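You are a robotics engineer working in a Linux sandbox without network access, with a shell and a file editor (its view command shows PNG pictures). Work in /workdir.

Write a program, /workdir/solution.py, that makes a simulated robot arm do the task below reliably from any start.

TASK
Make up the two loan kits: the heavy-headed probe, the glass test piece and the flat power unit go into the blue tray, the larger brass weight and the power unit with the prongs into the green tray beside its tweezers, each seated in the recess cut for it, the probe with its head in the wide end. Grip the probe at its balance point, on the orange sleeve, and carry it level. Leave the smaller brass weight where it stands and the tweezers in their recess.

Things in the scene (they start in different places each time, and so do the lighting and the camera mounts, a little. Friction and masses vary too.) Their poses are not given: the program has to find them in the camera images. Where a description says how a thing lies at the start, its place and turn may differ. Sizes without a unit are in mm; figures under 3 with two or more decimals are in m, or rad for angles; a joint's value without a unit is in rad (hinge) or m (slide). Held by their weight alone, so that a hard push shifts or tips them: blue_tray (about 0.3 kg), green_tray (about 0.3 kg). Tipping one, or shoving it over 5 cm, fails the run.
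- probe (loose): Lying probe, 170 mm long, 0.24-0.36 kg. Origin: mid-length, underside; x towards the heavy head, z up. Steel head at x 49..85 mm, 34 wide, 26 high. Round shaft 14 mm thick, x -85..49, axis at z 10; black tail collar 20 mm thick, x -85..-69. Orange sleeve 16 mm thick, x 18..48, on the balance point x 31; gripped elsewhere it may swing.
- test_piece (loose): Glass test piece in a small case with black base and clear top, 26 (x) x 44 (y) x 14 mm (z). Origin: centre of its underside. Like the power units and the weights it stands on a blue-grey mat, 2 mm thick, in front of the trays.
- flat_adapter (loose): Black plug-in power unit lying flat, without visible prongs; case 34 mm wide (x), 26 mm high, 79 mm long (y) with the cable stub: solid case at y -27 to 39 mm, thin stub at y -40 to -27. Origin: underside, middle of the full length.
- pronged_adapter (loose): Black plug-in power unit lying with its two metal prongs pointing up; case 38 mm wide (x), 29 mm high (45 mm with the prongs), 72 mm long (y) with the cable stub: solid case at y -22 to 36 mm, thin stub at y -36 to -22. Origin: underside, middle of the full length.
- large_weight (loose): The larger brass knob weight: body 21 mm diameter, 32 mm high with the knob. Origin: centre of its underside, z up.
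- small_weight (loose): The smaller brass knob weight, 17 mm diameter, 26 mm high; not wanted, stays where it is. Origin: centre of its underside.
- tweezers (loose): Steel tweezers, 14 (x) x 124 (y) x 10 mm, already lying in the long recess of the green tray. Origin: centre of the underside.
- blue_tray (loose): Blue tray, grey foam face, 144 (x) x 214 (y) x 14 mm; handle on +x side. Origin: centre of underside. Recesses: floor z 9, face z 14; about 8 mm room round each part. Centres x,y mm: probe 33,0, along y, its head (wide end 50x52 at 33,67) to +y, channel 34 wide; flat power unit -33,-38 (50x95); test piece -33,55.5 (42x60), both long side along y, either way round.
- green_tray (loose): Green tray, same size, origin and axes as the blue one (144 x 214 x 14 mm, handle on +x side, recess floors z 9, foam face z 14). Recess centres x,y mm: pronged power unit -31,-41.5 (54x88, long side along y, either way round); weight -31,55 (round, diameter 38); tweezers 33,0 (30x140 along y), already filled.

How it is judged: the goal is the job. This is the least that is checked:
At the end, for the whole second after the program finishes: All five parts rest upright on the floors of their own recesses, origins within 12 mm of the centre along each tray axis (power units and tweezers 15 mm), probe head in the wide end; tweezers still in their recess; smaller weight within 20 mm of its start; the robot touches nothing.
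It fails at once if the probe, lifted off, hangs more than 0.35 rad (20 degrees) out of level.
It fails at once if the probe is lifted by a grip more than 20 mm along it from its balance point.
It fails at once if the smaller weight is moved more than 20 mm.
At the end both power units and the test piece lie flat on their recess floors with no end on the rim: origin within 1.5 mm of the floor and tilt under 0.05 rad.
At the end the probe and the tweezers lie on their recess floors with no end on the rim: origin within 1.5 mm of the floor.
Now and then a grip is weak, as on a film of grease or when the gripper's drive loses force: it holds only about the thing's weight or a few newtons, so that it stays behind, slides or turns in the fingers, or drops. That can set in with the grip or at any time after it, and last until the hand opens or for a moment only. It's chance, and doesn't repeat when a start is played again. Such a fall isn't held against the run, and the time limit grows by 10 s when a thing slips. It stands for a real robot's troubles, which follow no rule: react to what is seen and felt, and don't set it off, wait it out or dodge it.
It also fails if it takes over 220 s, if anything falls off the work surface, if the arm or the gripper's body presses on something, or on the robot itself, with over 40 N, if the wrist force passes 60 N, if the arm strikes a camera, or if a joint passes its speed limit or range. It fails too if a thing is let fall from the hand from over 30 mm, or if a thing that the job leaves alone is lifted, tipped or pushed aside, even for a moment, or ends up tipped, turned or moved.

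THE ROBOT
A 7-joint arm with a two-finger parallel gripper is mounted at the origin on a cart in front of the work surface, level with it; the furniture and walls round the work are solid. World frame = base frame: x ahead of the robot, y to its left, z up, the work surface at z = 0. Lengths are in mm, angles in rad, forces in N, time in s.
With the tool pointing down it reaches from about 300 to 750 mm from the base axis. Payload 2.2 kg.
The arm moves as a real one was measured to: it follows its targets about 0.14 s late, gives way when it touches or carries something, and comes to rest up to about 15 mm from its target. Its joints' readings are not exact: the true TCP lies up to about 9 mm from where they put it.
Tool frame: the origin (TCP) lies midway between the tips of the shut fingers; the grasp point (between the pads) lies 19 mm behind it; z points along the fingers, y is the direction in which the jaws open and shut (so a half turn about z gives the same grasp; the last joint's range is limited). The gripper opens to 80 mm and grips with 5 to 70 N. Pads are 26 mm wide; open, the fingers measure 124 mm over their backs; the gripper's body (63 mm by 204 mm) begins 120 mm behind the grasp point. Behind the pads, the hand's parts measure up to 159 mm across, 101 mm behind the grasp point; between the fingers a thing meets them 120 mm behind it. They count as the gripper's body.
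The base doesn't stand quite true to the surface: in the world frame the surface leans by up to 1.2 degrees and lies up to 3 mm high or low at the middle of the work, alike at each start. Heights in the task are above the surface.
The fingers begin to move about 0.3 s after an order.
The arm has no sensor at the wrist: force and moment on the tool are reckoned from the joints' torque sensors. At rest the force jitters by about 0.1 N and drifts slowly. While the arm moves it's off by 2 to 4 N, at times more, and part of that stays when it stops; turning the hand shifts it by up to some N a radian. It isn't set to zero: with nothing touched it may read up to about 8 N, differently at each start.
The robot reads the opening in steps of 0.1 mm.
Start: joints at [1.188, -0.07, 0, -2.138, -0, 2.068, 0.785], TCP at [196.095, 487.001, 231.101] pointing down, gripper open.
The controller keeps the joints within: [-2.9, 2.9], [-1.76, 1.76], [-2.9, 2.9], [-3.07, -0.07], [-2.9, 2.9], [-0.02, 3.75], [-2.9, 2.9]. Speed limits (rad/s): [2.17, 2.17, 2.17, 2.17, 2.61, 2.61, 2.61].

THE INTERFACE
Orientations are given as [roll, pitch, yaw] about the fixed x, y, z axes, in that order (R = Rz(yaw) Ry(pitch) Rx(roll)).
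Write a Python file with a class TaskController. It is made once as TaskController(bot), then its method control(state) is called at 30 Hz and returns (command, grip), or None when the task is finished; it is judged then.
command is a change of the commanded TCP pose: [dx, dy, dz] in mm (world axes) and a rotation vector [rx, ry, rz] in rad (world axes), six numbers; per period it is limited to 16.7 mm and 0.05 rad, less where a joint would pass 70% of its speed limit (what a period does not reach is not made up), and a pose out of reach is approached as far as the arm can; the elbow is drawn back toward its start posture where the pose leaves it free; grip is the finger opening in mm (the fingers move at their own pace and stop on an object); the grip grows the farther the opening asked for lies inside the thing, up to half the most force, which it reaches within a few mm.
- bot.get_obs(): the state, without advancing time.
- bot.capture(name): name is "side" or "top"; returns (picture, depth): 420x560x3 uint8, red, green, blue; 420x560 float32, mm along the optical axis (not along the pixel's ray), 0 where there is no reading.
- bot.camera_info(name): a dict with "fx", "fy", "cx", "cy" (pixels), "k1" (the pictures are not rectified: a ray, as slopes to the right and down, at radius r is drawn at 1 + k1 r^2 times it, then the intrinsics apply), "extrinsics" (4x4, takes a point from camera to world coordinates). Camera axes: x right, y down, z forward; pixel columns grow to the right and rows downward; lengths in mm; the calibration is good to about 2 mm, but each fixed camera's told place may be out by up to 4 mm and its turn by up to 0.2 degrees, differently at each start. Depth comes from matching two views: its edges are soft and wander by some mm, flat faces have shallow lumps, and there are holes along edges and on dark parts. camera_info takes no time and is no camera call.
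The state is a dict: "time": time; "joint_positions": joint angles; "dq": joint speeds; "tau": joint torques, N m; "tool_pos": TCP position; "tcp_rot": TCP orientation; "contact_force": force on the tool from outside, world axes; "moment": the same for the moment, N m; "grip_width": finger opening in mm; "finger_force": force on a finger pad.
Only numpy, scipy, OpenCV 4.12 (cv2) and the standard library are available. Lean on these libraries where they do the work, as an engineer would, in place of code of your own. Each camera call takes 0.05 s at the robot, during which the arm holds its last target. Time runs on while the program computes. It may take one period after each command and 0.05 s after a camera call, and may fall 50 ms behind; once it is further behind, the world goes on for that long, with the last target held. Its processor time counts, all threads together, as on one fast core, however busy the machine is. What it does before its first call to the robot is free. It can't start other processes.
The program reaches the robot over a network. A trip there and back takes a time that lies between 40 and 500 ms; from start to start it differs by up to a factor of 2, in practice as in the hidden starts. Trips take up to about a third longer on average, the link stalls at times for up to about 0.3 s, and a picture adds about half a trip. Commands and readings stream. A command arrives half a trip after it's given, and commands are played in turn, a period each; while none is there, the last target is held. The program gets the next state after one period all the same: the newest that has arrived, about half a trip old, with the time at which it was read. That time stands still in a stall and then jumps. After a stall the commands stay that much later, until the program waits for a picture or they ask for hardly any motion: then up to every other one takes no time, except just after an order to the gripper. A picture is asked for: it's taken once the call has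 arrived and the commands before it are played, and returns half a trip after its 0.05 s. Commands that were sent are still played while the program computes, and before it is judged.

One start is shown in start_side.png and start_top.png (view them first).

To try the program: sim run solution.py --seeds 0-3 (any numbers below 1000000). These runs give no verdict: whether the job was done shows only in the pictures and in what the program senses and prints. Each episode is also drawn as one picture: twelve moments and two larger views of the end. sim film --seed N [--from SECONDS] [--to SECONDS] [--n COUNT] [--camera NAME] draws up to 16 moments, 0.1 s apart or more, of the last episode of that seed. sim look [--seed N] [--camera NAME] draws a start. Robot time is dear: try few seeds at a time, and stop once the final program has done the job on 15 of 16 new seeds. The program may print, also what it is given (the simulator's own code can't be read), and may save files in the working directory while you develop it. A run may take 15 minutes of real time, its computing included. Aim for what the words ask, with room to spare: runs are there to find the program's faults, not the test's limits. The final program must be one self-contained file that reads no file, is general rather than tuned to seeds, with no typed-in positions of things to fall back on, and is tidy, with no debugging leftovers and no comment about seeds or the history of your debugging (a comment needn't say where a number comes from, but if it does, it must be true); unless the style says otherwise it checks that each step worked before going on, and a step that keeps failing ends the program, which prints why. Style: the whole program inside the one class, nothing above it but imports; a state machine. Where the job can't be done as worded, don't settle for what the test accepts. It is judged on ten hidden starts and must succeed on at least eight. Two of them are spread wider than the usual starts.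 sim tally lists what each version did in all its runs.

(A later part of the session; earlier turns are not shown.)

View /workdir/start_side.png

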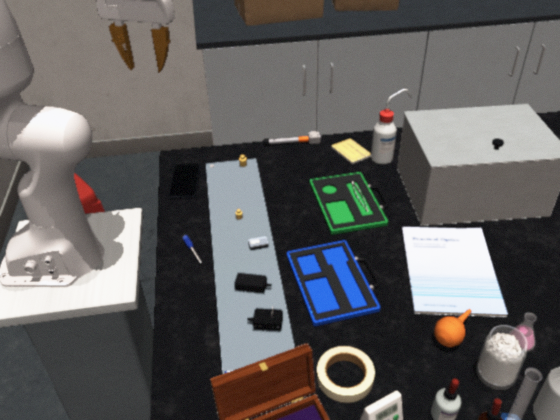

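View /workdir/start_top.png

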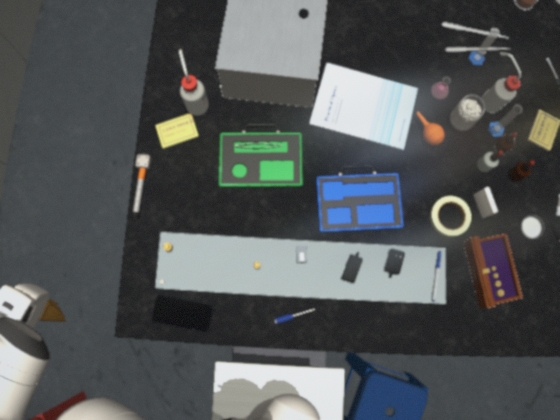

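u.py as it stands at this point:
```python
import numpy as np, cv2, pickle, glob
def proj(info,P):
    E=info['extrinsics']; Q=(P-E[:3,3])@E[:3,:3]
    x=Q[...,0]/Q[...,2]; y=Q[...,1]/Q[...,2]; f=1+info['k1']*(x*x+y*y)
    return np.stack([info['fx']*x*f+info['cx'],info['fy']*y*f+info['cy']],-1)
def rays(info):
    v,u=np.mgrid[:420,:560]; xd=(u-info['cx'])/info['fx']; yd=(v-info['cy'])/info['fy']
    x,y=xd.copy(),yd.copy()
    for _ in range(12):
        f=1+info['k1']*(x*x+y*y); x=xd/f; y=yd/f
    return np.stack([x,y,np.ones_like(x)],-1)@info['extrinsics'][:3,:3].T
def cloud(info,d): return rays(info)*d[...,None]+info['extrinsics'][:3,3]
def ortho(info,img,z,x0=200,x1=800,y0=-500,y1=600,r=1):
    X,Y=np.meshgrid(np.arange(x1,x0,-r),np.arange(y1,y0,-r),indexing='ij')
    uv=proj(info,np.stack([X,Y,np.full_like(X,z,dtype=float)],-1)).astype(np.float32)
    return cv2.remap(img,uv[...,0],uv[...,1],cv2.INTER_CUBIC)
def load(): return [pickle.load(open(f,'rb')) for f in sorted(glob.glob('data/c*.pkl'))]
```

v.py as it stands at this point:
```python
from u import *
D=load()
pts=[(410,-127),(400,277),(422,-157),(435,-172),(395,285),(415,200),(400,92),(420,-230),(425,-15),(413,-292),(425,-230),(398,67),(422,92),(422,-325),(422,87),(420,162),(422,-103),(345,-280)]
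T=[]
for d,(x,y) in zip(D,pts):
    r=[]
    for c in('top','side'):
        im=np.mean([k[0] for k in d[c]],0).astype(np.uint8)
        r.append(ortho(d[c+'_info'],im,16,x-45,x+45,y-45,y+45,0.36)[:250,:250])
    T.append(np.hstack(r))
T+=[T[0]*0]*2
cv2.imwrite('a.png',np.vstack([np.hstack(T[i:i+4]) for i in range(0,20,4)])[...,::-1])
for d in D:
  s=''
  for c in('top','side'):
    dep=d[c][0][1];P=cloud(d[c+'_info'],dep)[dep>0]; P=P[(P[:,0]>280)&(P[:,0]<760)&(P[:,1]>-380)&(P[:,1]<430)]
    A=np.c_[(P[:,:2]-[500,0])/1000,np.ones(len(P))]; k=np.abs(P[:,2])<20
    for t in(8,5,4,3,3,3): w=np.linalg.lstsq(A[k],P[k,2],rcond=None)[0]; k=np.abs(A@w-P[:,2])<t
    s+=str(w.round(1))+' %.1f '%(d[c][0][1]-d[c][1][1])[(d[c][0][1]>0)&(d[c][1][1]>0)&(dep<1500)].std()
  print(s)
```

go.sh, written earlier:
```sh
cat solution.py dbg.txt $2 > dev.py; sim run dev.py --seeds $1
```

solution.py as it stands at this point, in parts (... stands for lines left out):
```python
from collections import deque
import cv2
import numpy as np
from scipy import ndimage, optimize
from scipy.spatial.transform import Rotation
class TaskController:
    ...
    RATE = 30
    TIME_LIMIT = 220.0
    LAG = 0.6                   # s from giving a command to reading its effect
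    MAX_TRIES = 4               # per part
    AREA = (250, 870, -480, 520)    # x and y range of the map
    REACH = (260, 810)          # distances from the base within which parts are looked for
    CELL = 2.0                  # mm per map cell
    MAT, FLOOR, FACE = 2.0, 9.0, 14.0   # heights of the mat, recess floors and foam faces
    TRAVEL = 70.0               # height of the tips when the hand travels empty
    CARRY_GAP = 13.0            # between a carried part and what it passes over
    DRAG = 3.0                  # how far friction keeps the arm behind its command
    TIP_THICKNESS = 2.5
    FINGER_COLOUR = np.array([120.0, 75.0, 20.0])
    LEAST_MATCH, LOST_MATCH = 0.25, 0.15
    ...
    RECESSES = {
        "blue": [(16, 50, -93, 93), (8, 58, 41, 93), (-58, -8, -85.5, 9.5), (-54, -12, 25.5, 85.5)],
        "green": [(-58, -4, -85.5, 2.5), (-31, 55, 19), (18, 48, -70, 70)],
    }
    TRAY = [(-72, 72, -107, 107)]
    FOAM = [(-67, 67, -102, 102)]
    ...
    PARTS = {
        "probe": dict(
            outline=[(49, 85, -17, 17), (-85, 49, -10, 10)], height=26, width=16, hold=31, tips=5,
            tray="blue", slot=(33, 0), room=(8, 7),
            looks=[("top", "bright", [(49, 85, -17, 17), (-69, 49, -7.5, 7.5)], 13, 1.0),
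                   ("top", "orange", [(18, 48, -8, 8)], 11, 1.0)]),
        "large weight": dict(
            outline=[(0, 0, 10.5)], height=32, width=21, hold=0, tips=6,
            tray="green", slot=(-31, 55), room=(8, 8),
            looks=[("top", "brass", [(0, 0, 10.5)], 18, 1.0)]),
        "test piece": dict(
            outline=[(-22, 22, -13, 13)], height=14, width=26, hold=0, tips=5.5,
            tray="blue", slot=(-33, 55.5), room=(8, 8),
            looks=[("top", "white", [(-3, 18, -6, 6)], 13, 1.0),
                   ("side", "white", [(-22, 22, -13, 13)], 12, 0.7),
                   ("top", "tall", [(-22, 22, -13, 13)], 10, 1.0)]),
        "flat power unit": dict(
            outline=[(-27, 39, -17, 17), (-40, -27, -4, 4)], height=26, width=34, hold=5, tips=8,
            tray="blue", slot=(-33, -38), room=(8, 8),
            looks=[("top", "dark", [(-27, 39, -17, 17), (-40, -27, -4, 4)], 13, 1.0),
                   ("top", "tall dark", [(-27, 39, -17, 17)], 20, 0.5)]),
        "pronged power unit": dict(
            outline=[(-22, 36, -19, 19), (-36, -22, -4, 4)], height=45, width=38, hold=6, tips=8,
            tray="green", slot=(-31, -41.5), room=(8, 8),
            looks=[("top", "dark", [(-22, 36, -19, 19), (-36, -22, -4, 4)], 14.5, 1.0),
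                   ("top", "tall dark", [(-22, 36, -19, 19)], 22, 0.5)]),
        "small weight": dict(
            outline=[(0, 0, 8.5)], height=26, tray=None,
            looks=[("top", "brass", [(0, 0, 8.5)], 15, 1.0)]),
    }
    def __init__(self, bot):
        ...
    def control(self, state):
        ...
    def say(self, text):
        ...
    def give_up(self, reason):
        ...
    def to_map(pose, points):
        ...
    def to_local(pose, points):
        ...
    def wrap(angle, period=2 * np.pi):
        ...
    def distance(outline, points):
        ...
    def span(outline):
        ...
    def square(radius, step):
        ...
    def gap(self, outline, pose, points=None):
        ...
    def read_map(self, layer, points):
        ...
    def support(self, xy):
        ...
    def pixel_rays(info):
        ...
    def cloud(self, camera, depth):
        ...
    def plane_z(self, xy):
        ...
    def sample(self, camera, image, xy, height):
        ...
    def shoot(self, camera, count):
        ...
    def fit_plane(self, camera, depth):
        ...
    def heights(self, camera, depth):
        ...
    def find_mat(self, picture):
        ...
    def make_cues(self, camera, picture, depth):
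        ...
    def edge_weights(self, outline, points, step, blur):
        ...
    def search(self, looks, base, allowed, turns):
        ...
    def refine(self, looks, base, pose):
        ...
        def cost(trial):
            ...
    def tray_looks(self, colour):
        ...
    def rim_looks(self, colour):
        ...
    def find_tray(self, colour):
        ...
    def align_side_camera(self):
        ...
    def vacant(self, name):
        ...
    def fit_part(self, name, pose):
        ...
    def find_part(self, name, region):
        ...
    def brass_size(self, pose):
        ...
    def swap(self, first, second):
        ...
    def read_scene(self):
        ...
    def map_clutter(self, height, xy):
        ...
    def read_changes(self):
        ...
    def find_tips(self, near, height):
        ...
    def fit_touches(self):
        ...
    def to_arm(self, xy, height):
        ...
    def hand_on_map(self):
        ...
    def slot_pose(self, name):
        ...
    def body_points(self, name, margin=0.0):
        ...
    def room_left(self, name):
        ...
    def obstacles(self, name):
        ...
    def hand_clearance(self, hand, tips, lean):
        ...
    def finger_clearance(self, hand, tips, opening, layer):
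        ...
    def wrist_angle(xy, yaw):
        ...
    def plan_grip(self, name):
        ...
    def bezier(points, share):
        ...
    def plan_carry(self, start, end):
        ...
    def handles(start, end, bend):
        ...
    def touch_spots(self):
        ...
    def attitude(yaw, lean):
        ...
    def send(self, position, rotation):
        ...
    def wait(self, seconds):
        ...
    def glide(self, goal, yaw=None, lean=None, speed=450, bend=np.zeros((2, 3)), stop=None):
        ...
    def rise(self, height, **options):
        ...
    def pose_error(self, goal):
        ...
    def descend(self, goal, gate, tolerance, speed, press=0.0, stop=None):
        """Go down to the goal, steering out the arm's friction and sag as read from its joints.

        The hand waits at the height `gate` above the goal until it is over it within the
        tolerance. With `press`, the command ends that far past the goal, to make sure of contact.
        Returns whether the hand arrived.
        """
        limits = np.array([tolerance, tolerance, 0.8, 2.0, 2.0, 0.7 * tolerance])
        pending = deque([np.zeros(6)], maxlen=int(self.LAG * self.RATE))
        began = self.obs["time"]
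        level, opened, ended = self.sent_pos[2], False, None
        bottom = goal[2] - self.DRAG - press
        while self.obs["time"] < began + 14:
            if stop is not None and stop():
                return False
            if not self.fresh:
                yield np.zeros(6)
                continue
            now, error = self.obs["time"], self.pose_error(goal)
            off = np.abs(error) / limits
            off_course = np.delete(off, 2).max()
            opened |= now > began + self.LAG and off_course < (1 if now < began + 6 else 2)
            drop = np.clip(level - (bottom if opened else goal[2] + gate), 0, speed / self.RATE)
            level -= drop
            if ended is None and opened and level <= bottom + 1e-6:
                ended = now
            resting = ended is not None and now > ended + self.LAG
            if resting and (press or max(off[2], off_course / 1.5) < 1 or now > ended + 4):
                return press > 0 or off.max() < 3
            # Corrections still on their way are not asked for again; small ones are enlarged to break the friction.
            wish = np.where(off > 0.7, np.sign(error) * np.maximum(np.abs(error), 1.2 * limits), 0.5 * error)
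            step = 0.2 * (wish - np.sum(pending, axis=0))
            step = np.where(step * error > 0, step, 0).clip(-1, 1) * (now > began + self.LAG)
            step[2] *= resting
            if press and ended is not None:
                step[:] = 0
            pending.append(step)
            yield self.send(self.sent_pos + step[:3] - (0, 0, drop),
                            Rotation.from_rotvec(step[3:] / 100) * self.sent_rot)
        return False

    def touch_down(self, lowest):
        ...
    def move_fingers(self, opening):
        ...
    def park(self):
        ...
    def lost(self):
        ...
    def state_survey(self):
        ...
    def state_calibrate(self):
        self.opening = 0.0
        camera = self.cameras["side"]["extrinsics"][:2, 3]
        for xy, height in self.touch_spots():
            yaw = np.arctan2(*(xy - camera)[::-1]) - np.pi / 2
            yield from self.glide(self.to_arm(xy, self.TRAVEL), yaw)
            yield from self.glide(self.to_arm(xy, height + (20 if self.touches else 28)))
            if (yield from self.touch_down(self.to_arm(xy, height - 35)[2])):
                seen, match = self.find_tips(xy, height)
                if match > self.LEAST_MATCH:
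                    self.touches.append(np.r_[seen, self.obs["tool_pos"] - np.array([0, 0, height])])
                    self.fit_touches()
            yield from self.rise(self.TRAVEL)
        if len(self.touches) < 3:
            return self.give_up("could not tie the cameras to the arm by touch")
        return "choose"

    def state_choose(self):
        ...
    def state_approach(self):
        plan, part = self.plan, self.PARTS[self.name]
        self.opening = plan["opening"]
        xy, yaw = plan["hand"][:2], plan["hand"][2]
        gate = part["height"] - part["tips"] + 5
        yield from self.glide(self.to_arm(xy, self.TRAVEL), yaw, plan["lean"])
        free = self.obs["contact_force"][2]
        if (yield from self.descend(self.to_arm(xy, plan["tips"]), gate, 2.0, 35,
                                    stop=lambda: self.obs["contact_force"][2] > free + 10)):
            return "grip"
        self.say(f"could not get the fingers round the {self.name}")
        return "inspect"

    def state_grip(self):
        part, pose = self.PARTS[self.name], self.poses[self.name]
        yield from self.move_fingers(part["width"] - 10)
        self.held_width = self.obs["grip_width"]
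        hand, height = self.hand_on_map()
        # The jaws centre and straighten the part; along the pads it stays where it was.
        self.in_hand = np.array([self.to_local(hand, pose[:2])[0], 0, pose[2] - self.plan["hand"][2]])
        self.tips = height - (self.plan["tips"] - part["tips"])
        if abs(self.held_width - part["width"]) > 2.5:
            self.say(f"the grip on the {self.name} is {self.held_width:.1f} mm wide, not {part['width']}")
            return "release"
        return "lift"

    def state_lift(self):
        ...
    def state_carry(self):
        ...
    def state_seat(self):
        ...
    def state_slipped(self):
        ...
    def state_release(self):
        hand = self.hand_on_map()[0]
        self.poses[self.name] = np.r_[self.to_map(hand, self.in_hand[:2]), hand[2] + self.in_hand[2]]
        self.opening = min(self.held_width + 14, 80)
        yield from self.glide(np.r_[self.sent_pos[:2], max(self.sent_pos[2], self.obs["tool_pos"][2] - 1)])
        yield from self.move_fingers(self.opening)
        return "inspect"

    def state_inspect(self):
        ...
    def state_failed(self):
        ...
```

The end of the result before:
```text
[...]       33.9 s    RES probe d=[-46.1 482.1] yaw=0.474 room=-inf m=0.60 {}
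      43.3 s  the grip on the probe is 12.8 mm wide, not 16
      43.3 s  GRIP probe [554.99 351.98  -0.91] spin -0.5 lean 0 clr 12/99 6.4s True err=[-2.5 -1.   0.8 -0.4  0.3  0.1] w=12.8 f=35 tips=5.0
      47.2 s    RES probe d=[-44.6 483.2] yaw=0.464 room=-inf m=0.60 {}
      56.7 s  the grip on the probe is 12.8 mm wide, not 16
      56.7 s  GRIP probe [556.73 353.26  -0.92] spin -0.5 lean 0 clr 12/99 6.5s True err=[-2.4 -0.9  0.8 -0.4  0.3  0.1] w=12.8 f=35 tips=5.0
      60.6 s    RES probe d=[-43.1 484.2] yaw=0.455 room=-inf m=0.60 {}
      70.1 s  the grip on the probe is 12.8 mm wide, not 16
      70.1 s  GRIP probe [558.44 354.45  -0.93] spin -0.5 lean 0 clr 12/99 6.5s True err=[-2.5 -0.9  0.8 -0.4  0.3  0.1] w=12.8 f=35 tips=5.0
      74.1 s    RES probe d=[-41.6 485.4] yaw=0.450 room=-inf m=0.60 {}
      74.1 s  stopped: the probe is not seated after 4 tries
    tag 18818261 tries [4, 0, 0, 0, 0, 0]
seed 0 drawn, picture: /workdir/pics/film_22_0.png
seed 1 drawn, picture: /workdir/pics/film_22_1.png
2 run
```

```bash
cd /workdir; cat > lg.py <<'E'
import pickle,sys,numpy as np
np.set_printoptions(precision=1,suppress=True,linewidth=200)
e=pickle.load(open('data/r%s.pkl'%sys.argv[1],'rb')); a,b=map(float,sys.argv[2:4]); k=int(sys.argv[4])
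for st,p,s,g,n,yaw in [l for l in e['log'] if a<=l[0]['time']<=b][::k]:
    print('%.2f'%st['time'],s,p,st['tool_pos'],'%.3f'%((st['tcp_rot'][2]-yaw+np.pi)%(2*np.pi)-np.pi),st['contact_force'],st['moment'],g,'%.1f %.1f'%(st['grip_width'],st['finger_force']))
E
python3 lg.py 18818236 22 32 3; sim film --seed 0 --from 28 --to 31 --n 4 --camera side
cat > v.py <<'E'
from u import *
T=[]
for tag in('18818236','18818261'):
  e=pickle.load(open('data/r%s.pkl'%tag,'rb')); row=[]
  for sh,t in zip([s for s in e['shots'] if s[1]=='calibrate'],e['touches']+[e['touches'][-1]]*2):
    st=[l[0] for l in e['log'] if l[0]['time']<=sh[0]][-1]
    uv=proj(e['info']['side'],st['tool_pos']); M=np.array([[7,0,200-7*uv[0]],[0,7,260-7*uv[1]]])
    row.append(cv2.warpAffine(sh[3],M,(400,400),flags=cv2.INTER_CUBIC))
  T.append(np.hstack(row))
cv2.imwrite('a.png',np.vstack(T)[...,::-1])
E
python3 v.py
```

View /workdir/a.png

```text
22.00 approach [575.7  50.4  73.5] [564.6   7.4  55.8] -0.046 [ 8.5 -7.8 -2.1] [-1.4 -1.4 -0.5] 40 0.5 0.0
22.10 approach [587.5  82.3  72.9] [565.3   7.6  68.1] -0.088 [ 7.5 -8.2 -1.6] [-1.4 -1.2 -0.5] 40 0.5 0.0
22.19 approach [600.9 118.3  72.2] [565.8  10.3  72.2] -0.131 [ 8.3 -7.9 -2.5] [-1.4 -1.3 -0.5] 40 0.5 0.0
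22.29 approach [614.2 154.2  71.5] [566.5  20.3  72.8] -0.161 [ 8.8 -8.8 -1.6] [-1.4 -1.5 -0.6] 40 0.5 0.0
22.39 approach [626.  186.1  70.9] [570.3  41.7  74.2] -0.171 [ 7.1 -9.3 -2.9] [-1.6 -1.2 -0.5] 40 6.7 0.0
22.50 approach [635.1 210.4  70.4] [579.3  77.   76.3] -0.161 [ 8.9 -7.8 -2. ] [-1.3 -1.5 -0.6] 40 17.0 0.0
22.59 approach [640.2 224.3  70.1] [589.2 112.2  77.6] -0.137 [ 6.8 -6.5 -2.6] [-1.2 -1.1 -0.4] 40 26.2 0.0
22.69 approach [641.3 227.1  68.9] [600.8 150.5  77.8] -0.094 [ 8.6 -4.9 -2.4] [-0.9 -1.4 -0.5] 40 36.1 0.0
22.80 approach [641.3 227.1  65.4] [612.6 187.   76.4] -0.048 [ 8.2 -1.9 -1.9] [-0.4 -1.3 -0.4] 40 39.6 0.0
22.90 approach [641.3 227.1  61.9] [622.  212.3  73.8] -0.016 [ 8.3 -3.7 -1.7] [-0.8 -1.4 -0.4] 40 40.0 0.0
22.99 approach [641.3 227.1  58.4] [628.4 226.6  70.8] 0.001 [ 8.1 -5.3 -0.7] [-1.  -1.3 -0.4] 40 40.0 0.0
23.09 approach [641.3 227.1  54.9] [632.9 232.6  67.2] 0.007 [ 8.2 -5.4 -1.5] [-1.  -1.3 -0.4] 40 40.0 0.0
23.20 approach [641.3 227.1  51.4] [635.1 231.3  63. ] 0.004 [ 5.2 -2.8 -2.1] [-0.6 -0.9 -0.3] 40 40.0 0.0
23.29 approach [641.3 227.1  47.9] [635.5 228.5  60. ] 0.000 [ 7.4 -3.5 -2.4] [-0.7 -1.2 -0.4] 40 40.0 0.0
23.39 approach [644.1 227.2  44.4] [635.1 226.3  57.3] -0.002 [ 7.1 -4.9 -2.3] [-0.9 -1.2 -0.4] 40 40.0 0.0
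23.50 approach [645.9 228.1  40.9] [634.5 225.2  54.4] -0.003 [ 7.3 -4.3 -1.7] [-0.8 -1.2 -0.4] 40 40.0 0.0
23.59 approach [647.  228.8  37.4] [634.4 225.1  51.8] -0.003 [ 9.  -6.6 -2.3] [-1.2 -1.5 -0.5] 40 40.0 0.0
23.69 approach [647.5 229.1  33.9] [634.5 225.1  48.5] -0.002 [ 5.7 -6.2  0.1] [-1.  -1.  -0.3] 40 40.0 0.0
23.80 approach [647.6 229.3  31.1] [635.6 225.4  44.8] -0.001 [ 7.2 -5.2 -2.7] [-1.  -1.2 -0.4] 40 40.0 0.0
23.89 approach [647.6 229.3  31.1] [637.1 226.   41.6] -0.000 [ 7.7 -5.2 -3.2] [-1.  -1.3 -0.4] 40 40.0 0.0
24.00 approach [647.6 229.3  31.1] [638.6 226.6  37.6] 0.001 [ 7.2 -5.4 -3.2] [-1.  -1.2 -0.4] 40 40.0 0.0
24.10 approach [647.6 229.3  28.7] [639.6 226.8  33.9] 0.001 [ 8.8 -5.  -2.6] [-0.9 -1.5 -0.4] 40 40.0 0.0
24.20 approach [647.8 229.3  25.2] [640.  226.8  30.9] 0.001 [ 8.3 -5.7 -1.8] [-1.  -1.4 -0.4] 40 40.0 0.0
24.30 approach [647.8 229.3  21.7] [640.3 226.6  29.6] 0.001 [ 8.5 -5.8 -2.2] [-1.  -1.4 -0.4] 40 40.0 0.0
24.39 approach [647.9 229.4  18.2] [640.7 226.4  29.6] 0.002 [ 8.5 -6.2 -0.8] [-1.  -1.4 -0.5] 40 40.0 0.0
24.49 approach [647.9 229.6  14.7] [641.1 226.1  29. ] 0.002 [ 6.9 -5.  -1.2] [-0.9 -1.2 -0.4] 40 40.0 0.0
24.60 approach [647.7 229.7  11.2] [641.7 226.   26.6] 0.002 [ 7.4 -3.3 -1. ] [-0.5 -1.2 -0.4] 40 40.0 0.0
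24.70 approach [647.5 229.8   7.7] [642.  225.9  23.1] 0.002 [ 5.9 -3.8 -1.8] [-0.7 -1.  -0.3] 40 40.0 0.0
24.80 approach [647.4 229.9   4.2] [642.1 225.8  19. ] 0.002 [ 7.1 -3.2 -1.4] [-0.5 -1.2 -0.4] 40 40.0 0.0
24.90 approach [647.4 230.3   2.1] [642.1 225.6  14.9] 0.002 [ 6.4 -5.1 -1.8] [-0.9 -1.1 -0.3] 40 40.0 0.0
25.00 approach [647.4 231.    2.1] [642.2 225.6  11.1] 0.003 [ 8.9 -5.6 -2.3] [-1.  -1.5 -0.5] 40 40.0 0.0
25.10 approach [647.4 231.4   2.1] [642.1 225.5   7.7] 0.003 [ 7.3 -4.3 -2.7] [-0.8 -1.2 -0.4] 40 40.0 0.0
25.20 approach [647.4 231.7   2.1] [642.  225.3   4.4] 0.003 [ 6.5 -4.1 -3.3] [-0.8 -1.1 -0.3] 40 40.0 0.0
25.29 approach [647.3 231.9   2.1] [641.8 225.4   2.1] 0.003 [ 7.4 -5.  -1.9] [-0.9 -1.2 -0.4] 40 40.0 0.0
25.40 approach [647.3 232.1   2.1] [641.8 225.6   1.4] 0.003 [ 7.7 -5.3 -0.9] [-1.  -1.2 -0.4] 40 40.0 0.5
25.49 approach [647.1 232.1   2.8] [642.1 226.    1.7] 0.002 [ 7.7 -4.7 -1. ] [-0.8 -1.3 -0.4] 40 40.0 0.0
25.59 approach [647.1 232.1   4. ] [642.  226.6   1.8] 0.001 [ 7.8 -5.2 -1.4] [-0.9 -1.3 -0.4] 40 40.0 0.0
25.70 approach [647.1 231.9   4.7] [641.8 227.1   1.8] 0.000 [ 7.6 -5.4 -0.7] [-0.9 -1.3 -0.4] 40 40.0 0.0
25.80 approach [647.1 231.7   5. ] [641.8 227.3   1.8] -0.001 [ 7.4 -5.1 -0.3] [-0.8 -1.3 -0.4] 40 40.0 0.0
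25.90 approach [647.  231.7   5.2] [641.9 227.4   1.9] -0.002 [ 7.3 -5.3 -1. ] [-0.9 -1.2 -0.4] 40 40.0 0.0
26.00 approach [646.9 231.7   5.2] [642.4 227.5   2.3] -0.003 [ 7.7 -5.2  0.6] [-0.8 -1.3 -0.4] 40 40.0 0.0
26.10 approach [646.4 231.7   5.2] [642.8 227.6   2.6] -0.004 [ 8.  -5.1  0.4] [-0.8 -1.3 -0.4] 40 40.0 0.0
26.19 approach [645.6 231.7   5.4] [643.  227.5   2.7] -0.004 [ 7.6 -5.6 -0.4] [-0.9 -1.3 -0.4] 40 40.0 0.0
26.30 approach [645.1 231.7   6. ] [643.1 227.4   2.7] -0.005 [ 7.5 -5.7 -1.6] [-1.  -1.2 -0.4] 40 40.0 0.0
26.39 approach [644.9 231.6   6.6] [643.1 227.5   2.7] -0.006 [ 7.1 -5.9 -1.4] [-1.  -1.2 -0.4] 40 40.0 0.0
26.49 approach [644.8 231.5   7. ] [643.  227.6   2.7] -0.007 [ 6.9 -6.4 -1.2] [-1.1 -1.1 -0.4] 40 40.0 0.0
26.59 approach [644.7 231.4   7.3] [642.9 227.9   2.7] -0.007 [ 6.6 -6.5 -1.6] [-1.1 -1.1 -0.4] 40 40.0 0.0
26.70 approach [644.6 231.3   7.4] [642.8 228.2   2.7] -0.007 [ 6.4 -6.3 -2.2] [-1.1 -1.1 -0.4] 40 40.0 0.0
26.79 approach [644.1 231.2   7.5] [642.7 228.3   2.7] -0.007 [ 7.  -6.8 -2.3] [-1.2 -1.2 -0.4] 40 40.0 0.0
26.89 approach [643.6 231.1   7.8] [642.7 228.2   2.7] -0.006 [ 6.7 -6.9 -2.3] [-1.2 -1.1 -0.4] 40 40.0 0.0
26.92 approach [643.4 231.1   7.9] [642.7 228.2   2.7] -0.006 [ 6.8 -7.  -2.3] [-1.2 -1.1 -0.4] 40 40.0 0.0
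26.92 approach [643.4 231.1   7.9] [642.7 228.2   2.7] -0.006 [ 6.8 -7.  -2.3] [-1.2 -1.1 -0.4] 40 40.0 0.0
27.20 approach [643.  231.1   8.4] [642.8 228.    2.7] -0.005 [ 7.4 -6.1 -2.5] [-1.1 -1.2 -0.4] 40 40.0 0.0
27.30 approach [642.7 231.1   8.8] [642.8 228.    2.7] -0.005 [ 7.7 -6.1 -2.9] [-1.1 -1.3 -0.4] 40 40.0 0.0
27.40 approach [642.5 231.    9.2] [642.8 228.1   2.7] -0.005 [ 8.  -5.9 -2.7] [-1.1 -1.3 -0.4] 40 40.0 0.0
27.49 approach [642.4 230.9   9.5] [642.7 228.2   2.7] -0.005 [ 7.9 -5.8 -2.3] [-1.  -1.3 -0.4] 40 40.0 0.0
27.59 approach [642.1 230.8   9.7] [642.7 228.2   2.6] -0.005 [ 7.7 -5.6 -2.1] [-1.  -1.3 -0.4] 40 40.0 0.0
27.70 approach [641.9 230.7   9.9] [642.7 228.3   2.6] -0.004 [ 7.6 -5.6 -2.4] [-1.  -1.3 -0.4] 40 40.0 0.0
27.79 approach [641.9 230.6  10.2] [642.6 228.4   2.6] -0.004 [ 7.2 -5.9 -2.3] [-1.  -1.2 -0.4] 40 40.0 0.0
27.89 approach [641.9 230.2  10.6] [642.6 228.5   2.6] -0.004 [ 7.  -5.3 -2.2] [-0.9 -1.2 -0.4] 40 40.0 0.0
27.99 approach [641.9 229.4  11. ] [642.6 228.5   2.6] -0.004 [ 6.7 -5.6 -2.2] [-1.  -1.1 -0.4] 40 40.0 0.0
28.09 approach [641.8 229.3  11.4] [642.6 228.5   2.6] -0.003 [ 7.  -5.5 -2.1] [-1.  -1.2 -0.4] 40 40.0 0.0
28.20 approach [641.7 229.3  11.7] [642.6 228.4   2.6] -0.003 [ 6.8 -5.3 -2.5] [-1.  -1.1 -0.4] 40 40.0 0.0
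28.29 approach [641.5 229.3  12. ] [642.6 228.3   2.6] -0.003 [ 6.8 -5.2 -2.3] [-0.9 -1.1 -0.4] 40 40.0 0.0
28.39 approach [641.4 229.3  12.2] [642.7 228.2   2.6] -0.002 [ 7.4 -5.2 -2.2] [-0.9 -1.2 -0.4] 40 40.0 0.0
28.49 approach [640.4 229.3  12.5] [642.8 227.9   2.7] -0.002 [ 7.8 -5.3 -2.3] [-0.9 -1.3 -0.4] 40 40.0 0.0
28.59 approach [640.  229.3  12.7] [643.1 227.4   2.9] -0.002 [ 8.  -5.1 -2.8] [-0.9 -1.3 -0.4] 40 40.0 0.0
28.70 approach [639.7 229.3  12.9] [643.4 227.2   3.3] -0.002 [ 8.7 -4.  -2.5] [-0.7 -1.4 -0.4] 40 40.0 0.0
28.80 approach [639.6 229.2  13. ] [643.6 227.2   3.7] -0.002 [ 8.4 -3.4 -2.4] [-0.6 -1.4 -0.4] 40 40.0 0.0
28.90 grip [639.5 229.2  13. ] [643.7 227.4   4. ] -0.002 [ 7.6 -3.9 -2.3] [-0.7 -1.3 -0.4] 6 40.0 0.0
28.99 grip [639.5 229.2  13. ] [643.7 227.6   4.3] -0.001 [ 7.7 -4.3 -2.4] [-0.8 -1.3 -0.4] 6 40.0 0.0
29.10 grip [639.5 229.2  13. ] [643.8 227.9   4.6] -0.001 [ 7.8 -5.2 -2.3] [-0.9 -1.3 -0.4] 6 40.0 0.0
29.20 grip [639.5 229.2  13. ] [643.8 228.1   4.8] -0.001 [ 7.5 -5.2 -2.4] [-0.9 -1.2 -0.4] 6 40.0 0.0
29.29 grip [639.5 229.2  13. ] [643.9 228.3   5. ] -0.001 [ 7.6 -5.3 -2.9] [-1.  -1.2 -0.4] 6 40.0 0.0
29.39 grip [639.5 229.2  13. ] [643.9 228.3   5.1] -0.001 [ 7.5 -5.2 -2.9] [-1.  -1.2 -0.4] 6 40.0 0.0
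29.49 grip [639.5 229.2  13. ] [643.9 228.3   5.1] -0.001 [ 7.7 -5.3 -2.9] [-1.  -1.3 -0.4] 6 40.0 0.0
29.59 grip [639.5 229.2  13. ] [643.9 228.2   5.1] -0.001 [ 7.3 -5.1 -2.9] [-1.  -1.2 -0.4] 6 36.0 0.0
29.70 grip [639.5 229.2  13. ] [643.9 228.2   5.1] -0.001 [ 7.7 -5.2 -3.2] [-1.  -1.3 -0.4] 6 26.0 0.0
29.80 grip [639.5 229.2  13. ] [643.9 228.2   5.1] -0.001 [ 7.6 -5.1 -3. ] [-0.9 -1.2 -0.4] 6 16.0 0.0
29.90 grip [639.5 229.2  13. ] [643.9 228.3   5.1] -0.001 [ 7.5 -4.8 -3.1] [-0.9 -1.2 -0.4] 6 12.9 35.0
29.99 grip [639.5 229.2  13. ] [643.9 228.3   5.1] -0.001 [ 7.6 -4.8 -3. ] [-0.9 -1.3 -0.4] 6 12.9 35.0
30.10 release [639.5 229.2  13. ] [643.9 228.3   5.1] -0.001 [ 7.6 -5.  -2.9] [-0.9 -1.3 -0.4] 26.928 12.9 35.0
30.15 release [639.5 229.2  13. ] [643.9 228.3   5.1] -0.002 [ 7.7 -5.  -2.9] [-0.9 -1.3 -0.4] 26.928 12.9 35.0
30.15 release [639.5 229.2  13. ] [643.9 228.3   5.1] -0.002 [ 7.7 -5.  -2.9] [-0.9 -1.3 -0.4] 26.928 12.9 35.0
30.40 release [639.5 229.2  13. ] [643.9 228.3   5.1] -0.002 [ 7.8 -4.9 -2.9] [-0.9 -1.3 -0.4] 26.928 12.9 35.0
30.50 release [639.5 229.2  13. ] [643.9 228.3   5.1] -0.002 [ 7.9 -4.9 -2.9] [-0.9 -1.3 -0.4] 26.928 12.9 35.0
30.60 release [639.5 229.2  13. ] [643.9 228.3   5.1] -0.001 [ 8.  -4.8 -2.5] [-0.8 -1.3 -0.5] 26.928 12.9 35.0
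30.70 release [639.5 229.2  13. ] [643.9 228.3   5.1] -0.001 [ 8.  -4.8 -2.1] [-0.9 -1.3 -0.5] 26.928 12.9 35.0
30.79 release [639.5 229.2  13. ] [643.9 228.3   5.1] -0.000 [ 8.  -4.8 -1.8] [-0.9 -1.3 -0.4] 26.928 14.6 3.1
30.89 release [639.5 229.2  13. ] [643.8 228.4   5.1] 0.001 [ 7.4 -5.3 -1. ] [-0.9 -1.2 -0.4] 26.928 22.9 0.0
31.00 release [639.5 229.2  13. ] [643.8 228.6   5.1] 0.001 [ 7.5 -5.3 -1.5] [-0.9 -1.2 -0.4] 26.928 26.6 0.0
31.09 release [639.5 229.2  13. ] [643.8 228.6   5.1] 0.001 [ 7.4 -5.3 -1.5] [-0.9 -1.2 -0.4] 26.928 26.9 0.0
31.19 release [639.5 229.2  13. ] [643.8 228.5   5.1] 0.001 [ 7.9 -5.2 -1.6] [-0.9 -1.3 -0.4] 26.928 27.0 0.0
31.29 inspect [639.5 229.2  19.2] [643.8 228.4   5.1] 0.001 [ 8.3 -5.4 -2. ] [-0.9 -1.4 -0.4] 26.928 27.0 0.0
31.40 inspect [639.5 229.2  35.2] [643.8 228.4   5.1] 0.001 [ 8.3 -5.3 -1.9] [-0.9 -1.4 -0.4] 26.928 27.0 0.0
31.50 inspect [639.5 229.2  54. ] [643.8 228.4   5.1] 0.001 [ 8.3 -5.4 -1.9] [-0.9 -1.4 -0.4] 26.928 27.0 0.0
31.60 inspect [639.5 229.2  67.3] [644.  228.4   5.3] 0.001 [ 7.9 -5.4 -2.4] [-0.9 -1.3 -0.4] 26.928 27.0 0.0
31.70 inspect [639.1 229.4  70.3] [644.2 228.4   8.5] 0.001 [ 8.9 -4.5 -3.7] [-0.8 -1.5 -0.5] 26.928 27.0 0.0
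31.79 inspect [634.1 232.3  72.1] [644.  228.1  17.6] 0.001 [ 7.7 -5.3 -2.3] [-0.9 -1.3 -0.4] 26.928 27.0 0.0
31.90 inspect [623.2 238.7  76.1] [644.3 227.9  36. ] 0.000 [ 9.1 -5.6 -2.1] [-0.9 -1.5 -0.5] 26.928 27.0 0.0
32.00 inspect [606.7 248.3  82.1] [644.7 227.9  54.2] 0.000 [ 7.5 -3.3 -1.7] [-0.6 -1.2 -0.4] 26.928 27.0 0.0
picture: /workdir/pics/part_0_0.png
```

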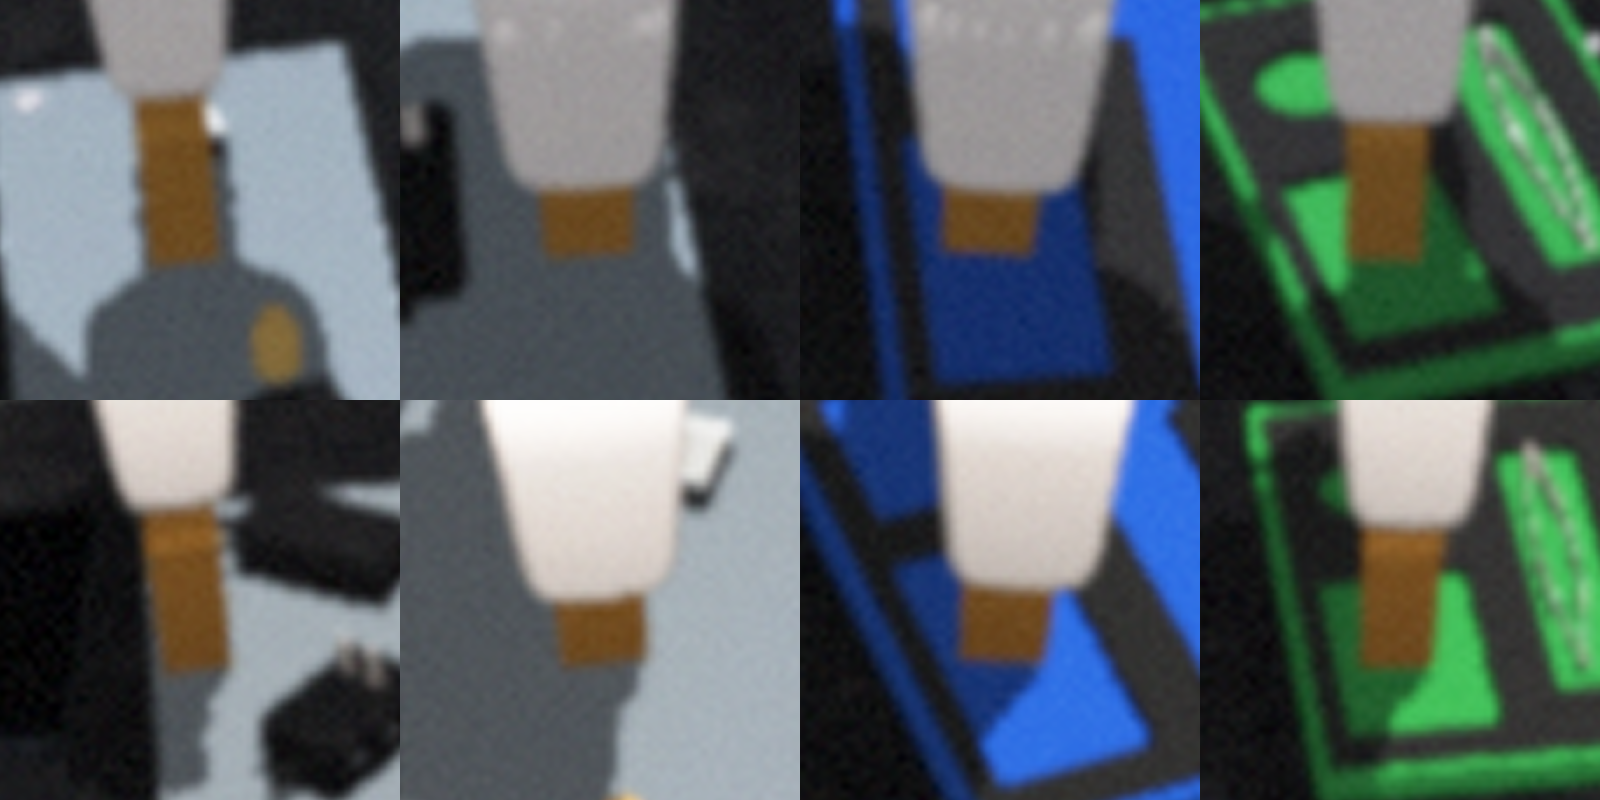

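```bash
cd /workdir; python3 - <<'E'
s=open('solution.py').read()
s=s.replace('if abs(self.held_width - part["width"]) > 2.5:','if not -5.5 < self.held_width - part["width"] < 2:')
s=s.replace("if match > self.LEAST_MATCH:\n                    self.touches","if match > self.LOST_MATCH:\n                    self.touches")
s=s.replace("bottom = goal[2] - self.DRAG - press","bottom = goal[2] - press")
s=s.replace("press=4.0","press=7.0")
s=s.replace("""            drop = np.clip(level - (bottom if opened else goal[2] + gate), 0, speed / self.RATE)
""","""            left = max(level - (bottom if opened else goal[2] + gate), 0)
            drop = min(left, min(speed, 8 + 2 * (level - bottom)) / self.RATE)
""")
s=s.replace("limits = np.array([tolerance, tolerance, 0.8,","limits = np.array([tolerance, tolerance, 1.0,")
s=s.replace("gate, 2.0, 35","gate, 2.2, 35")
s=s.replace('yield from self.move_fingers(part["width"] - 10)','yield from self.move_fingers(part["width"] - 13)')
s=s.replace("self.opening = min(self.held_width + 14, 80)","self.opening = max(self.held_width, self.PARTS[self.name][\"width\"]) + 12")
open('solution.py','w').write(s)
E
bash go.sh 0-2
```

```text
seed 0: ran (97.54 s, 3.24 s of it while the program computed)
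  peaks (forces smoothed over 0.04 s; joint_speed as a share of its limit): {'wrist_N': 13.77, 'joint_speed': 0.49}
  printed:
       7.9 s  touch [394. 194.] d=[ 1.05 -5.06  0.04] pred err [ 1.05 -5.06  0.07] m=0.25
      12.7 s  touch [ 416. -286.] d=[-1.91 -4.88  0.84] pred err [-2.96  0.17  0.87] m=0.25
      16.8 s  touch [ 555.24 -266.57] d=[-2.62 -6.41  2.12] pred err [-0.81 -1.52  1.29] m=0.34
      21.2 s  touch [562.17  15.39] d=[-0.65 -5.58  1.47] pred err [ 0.32  0.97 -0.3 ] m=0.27
      26.8 s  GRIP probe [640.97 233.22   0.09] spin 1.4 lean 0 clr 12/99 3.1s True err=[-0.4 -0.4  0.   0.8  0.1  0. ] w=12.9 f=35 tips=4.9
      33.2 s    seat h=27 3.1s True err=[ 0.5  2.   0.2  0.5 -0.6 -0.5]
      38.8 s    RES probe d=[-1.3 -3.6] yaw=-0.011 room=4.1 m=0.57 {}
      46.8 s  GRIP large weight [ 433.92 -129.1     1.57] spin 0.0 lean 0 clr 12/99 4.1s True err=[-0.5 -0.4 -0.9 -0.2 -0.   0.2] w=17.1 f=35 tips=6.4
      52.1 s    seat h=27 2.9s True err=[-1.1  0.3 -0.1  0.2  0.  -0.3]
      56.7 s    RES large weight d=[ 0.2 -2.3] yaw=1.396 room=6.3 m=0.59 {}
      62.4 s  GRIP test piece [398.51 276.91   1.79] spin -0.3 lean 0 clr 12/99 3.3s True err=[-0.5 -0.2 -1.   0.  -0.1 -0.2] w=23.5 f=35 tips=5.9
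      69.7 s    seat h=27 2.8s True err=[-0.7 -0.5  0.3 -0.6 -0.1 -0.5]
      75.0 s    RES test piece d=[1.3 4.4] yaw=-0.019 room=3.2 m=0.37 {}
      83.1 s  GRIP flat power unit [427.01  52.27   1.87] spin -0.4 lean 0 clr 12/99 4.5s True err=[-0.4  0.  -0.8  0.2 -0.1  0. ] w=31.8 f=35 tips=7.8
      89.8 s    seat h=27 3.0s True err=[-1.9 -2.1 -0.7 -1.8  0.1  0.4]
      95.7 s    RES flat power unit d=[1.3 4.9] yaw=0.011 room=2.5 m=0.50 {}
      95.7 s  stopped: no room for the fingers round the pronged power unit
    tag 18980292 tries [1, 1, 1, 1, 0, 0]
seed 1: ran (112.08 s, 4.04 s of it while the program computed)
  peaks (forces smoothed over 0.04 s; joint_speed as a share of its limit): {'wrist_N': 12.97, 'joint_speed': 0.51}
  printed:
       7.9 s  touch [344. 218.] d=[ 7.64 -9.29  0.96] pred err [ 7.64 -9.29  0.99] m=0.24
      12.5 s  touch [ 390. -212.] d=[  3.67 -11.21   1.63] pred err [-3.96 -1.92  0.73] m=0.32
      16.6 s  touch [ 561.31 -203.79] d=[  2.89 -12.01   3.12] pred err [-0.67 -0.75  1.39] m=0.32
      20.9 s  touch [579.08  68.67] d=[  5.58 -11.25   2.73] pred err [ 0.46 -0.23 -0.27] m=0.28
      26.8 s  GRIP probe [554.53 350.24  -0.91] spin -0.5 lean 0 clr 12/99 2.9s True err=[ 0.1  0.1 -0.3  0.1 -0.1  0. ] w=12.8 f=35 tips=5.4
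      33.1 s    seat h=27 2.8s True err=[-2.  -1.1  0.4 -0.6  0.3 -0.3]
      38.3 s    RES probe d=[1.1 0.2] yaw=0.002 room=5.7 m=0.59 {}
      46.6 s  GRIP large weight [ 382.21 -280.57    0.  ] spin 0.0 lean 0 clr 12/57 3.8s True err=[-1.6 -1.1 -1.  -0.6  0.5  0.3] w=17.2 f=35 tips=6.4
      53.0 s  the large weight stopped 3.9 mm above the floor of its recess
      53.0 s    seat h=29 2.8s True err=[-1.8  0.3 -3.8  0.5  0.4  0.6]
      57.3 s    RES large weight d=[ 1.5 -1.5] yaw=-1.149 room=6.4 m=0.57 {}
      64.1 s  GRIP test piece [ 405.62 -121.84   -0.46] spin -0.9 lean 0 clr 12/99 3.3s True err=[ 0.  -0.3 -0.9  0.  -0.1  0.2] w=21.6 f=35 tips=5.7
      68.9 s    seat h=27 2.8s True err=[-0.5 -0.5 -0.1  0.2 -0.1  0. ]
      73.9 s    RES test piece d=[2.1 0.8] yaw=-0.053 room=4.7 m=0.39 {}
      79.8 s  GRIP flat power unit [386.63 275.82  -0.54] spin -0.8 lean 0 clr 12/99 3.2s True err=[-0.4 -0.2 -0.9 -0.1 -0.2 -0.4] w=31.3 f=35 tips=8.3
      88.6 s    seat h=36 2.8s True err=[-2.2 -0.4 -0.  -0.4  0.3  0.2]
      93.9 s    RES flat power unit d=[0.5 0.7] yaw=0.005 room=6.8 m=0.53 {}
     100.9 s  GRIP pronged power unit [386.68 161.2    0.8 ] spin 0.7 lean 0 clr 12/99 3.6s True err=[-0.2  0.2 -0.9  0.3  0.   0.1] w=35.6 f=35 tips=8.3
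     106.0 s    seat h=27 3.0s True err=[-0.1 -0.2 -0.1 -0.3 -0.2 -0.5]
     110.5 s    RES pronged power unit d=[1.5 1.9] yaw=-0.023 room=5.7 m=0.47 {}
     110.5 s  all five parts are seated
    tag 18980143 tries [1, 1, 1, 1, 1, 0]
seed 2: ran (136.85 s, 6.83 s of it while the program computed)
  peaks (forces smoothed over 0.04 s; joint_speed as a share of its limit): {'wrist_N': 13.24, 'joint_speed': 0.52}
  printed:
       8.3 s  touch [414. 276.] d=[ 1.84 -7.42 -0.13] pred err [ 1.84 -7.42 -0.08] m=0.20
      13.3 s  touch [ 376. -214.] d=[-1.79 -7.55  0.98] pred err [-3.63 -0.13  1.11] m=0.30
      17.8 s  touch [ 566.29 -213.4 ] d=[-3.48 -7.25  1.71] pred err [-1.79  0.3   0.72] m=0.28
      22.2 s  touch [640.71  50.16] d=[-1.61 -8.17  1.16] pred err [ 0.27 -1.06 -0.12] m=0.25
      28.1 s  GRIP probe [598.96 301.41   0.21] spin 1.2 lean -0.1 clr 12/29 3.1s True err=[-0.5 -0.5 -0.2  0.7  0.3  0.4] w=11.6 f=35 tips=5.3
      33.9 s    seat h=27 3.1s True err=[-1.4 -0.5  0.1  0.1  0.5 -0. ]
      38.9 s    RES probe d=[-1.8 -0. ] yaw=-0.015 room=3.9 m=0.58 {}
      47.2 s  GRIP test piece [ 430.38 -165.81    1.43] spin -0.0 lean 0 clr 12/75 3.8s True err=[-1.  -1.  -1.  -0.5  0.1  0.4] w=21.6 f=35 tips=5.9
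      53.1 s    seat h=27 2.9s True err=[ 0.2  2.2  0.1  1.1 -0.3 -0.3]
      57.9 s    RES test piece d=[ 1.5 -3. ] yaw=-0.048 room=4.6 m=0.28 {}
      66.0 s  GRIP flat power unit [ 419.29 -296.22    1.9 ] spin -0.5 lean 0 clr 12/83 3.2s True err=[-0.9  0.6 -1.  -0.6  0.3 -0.9] w=31.4 f=35 tips=7.4
      72.0 s    seat h=27 2.9s True err=[-1.3  0.9  0.3  0.6 -0.   0.2]
      77.0 s    RES flat power unit d=[ 0.8 -2.6] yaw=-0.008 room=5.0 m=0.45 {}
      83.2 s  GRIP pronged power unit [392.92 189.08   0.48] spin 0.9 lean 0 clr 12/99 3.4s True err=[-0.3 -0.  -1.   0.  -0.1 -0.1] w=35.6 f=35 tips=8.3
      89.4 s    seat h=27 2.8s True err=[-0.6 -1.5 -0.6 -0.8 -0.1 -0.3]
      95.0 s    RES pronged power unit d=[0.5 1.5] yaw=0.019 room=6.3 m=0.45 {}
     101.7 s  the grip on the large weight is 14.7 mm wide, not 21
     101.7 s  GRIP large weight [366.53 289.09   2.36] spin 0.0 lean 0 clr 5/99 3.5s True err=[-0.6  0.1 -0.9 -0.1 -0.2 -0.8] w=14.7 f=35 tips=6.3
     105.5 s    RES large weight d=[-218.   405.1] yaw=-1.192 room=-inf m=0.56 {}
     111.5 s  the grip on the large weight is 14.7 mm wide, not 21
     111.5 s  GRIP large weight [365.53 286.51   2.36] spin 0.0 lean 0 clr 6/99 3.4s True err=[-0.1  0.5 -0.9  0.2  0.1 -0.3] w=14.7 f=35 tips=6.3
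     115.3 s    RES large weight d=[-219.9  403. ] yaw=-1.239 room=-inf m=0.55 {}
     121.3 s  the grip on the large weight is 14.7 mm wide, not 21
     121.3 s  GRIP large weight [363.63 284.35   2.36] spin 0.0 lean 0 clr 6/99 3.4s True err=[-0.1  0.7 -0.9  0.3  0.1 -0.4] w=14.7 f=35 tips=6.2
     125.0 s    RES large weight d=[-221.9  400.9] yaw=-1.322 room=-inf m=0.54 {}
     130.9 s  the grip on the large weight is 14.7 mm wide, not 21
     130.9 s  GRIP large weight [361.71 282.28   2.36] spin 0.0 lean 0 clr 6/99 3.4s True err=[-0.1  0.7 -0.9  0.3  0.1 -0.4] w=14.7 f=35 tips=6.2
     134.7 s    RES large weight d=[-224.   398.5] yaw=-1.459 room=-inf m=0.53 {}
     134.7 s  stopped: the large weight is not seated after 4 tries
    tag 18981495 tries [1, 4, 1, 1, 1, 0]
seed 0 drawn, picture: /workdir/pics/film_25_0.png
seed 1 drawn, picture: /workdir/pics/film_25_1.png
seed 2 drawn, picture: /workdir/pics/film_25_2.png
3 run
```

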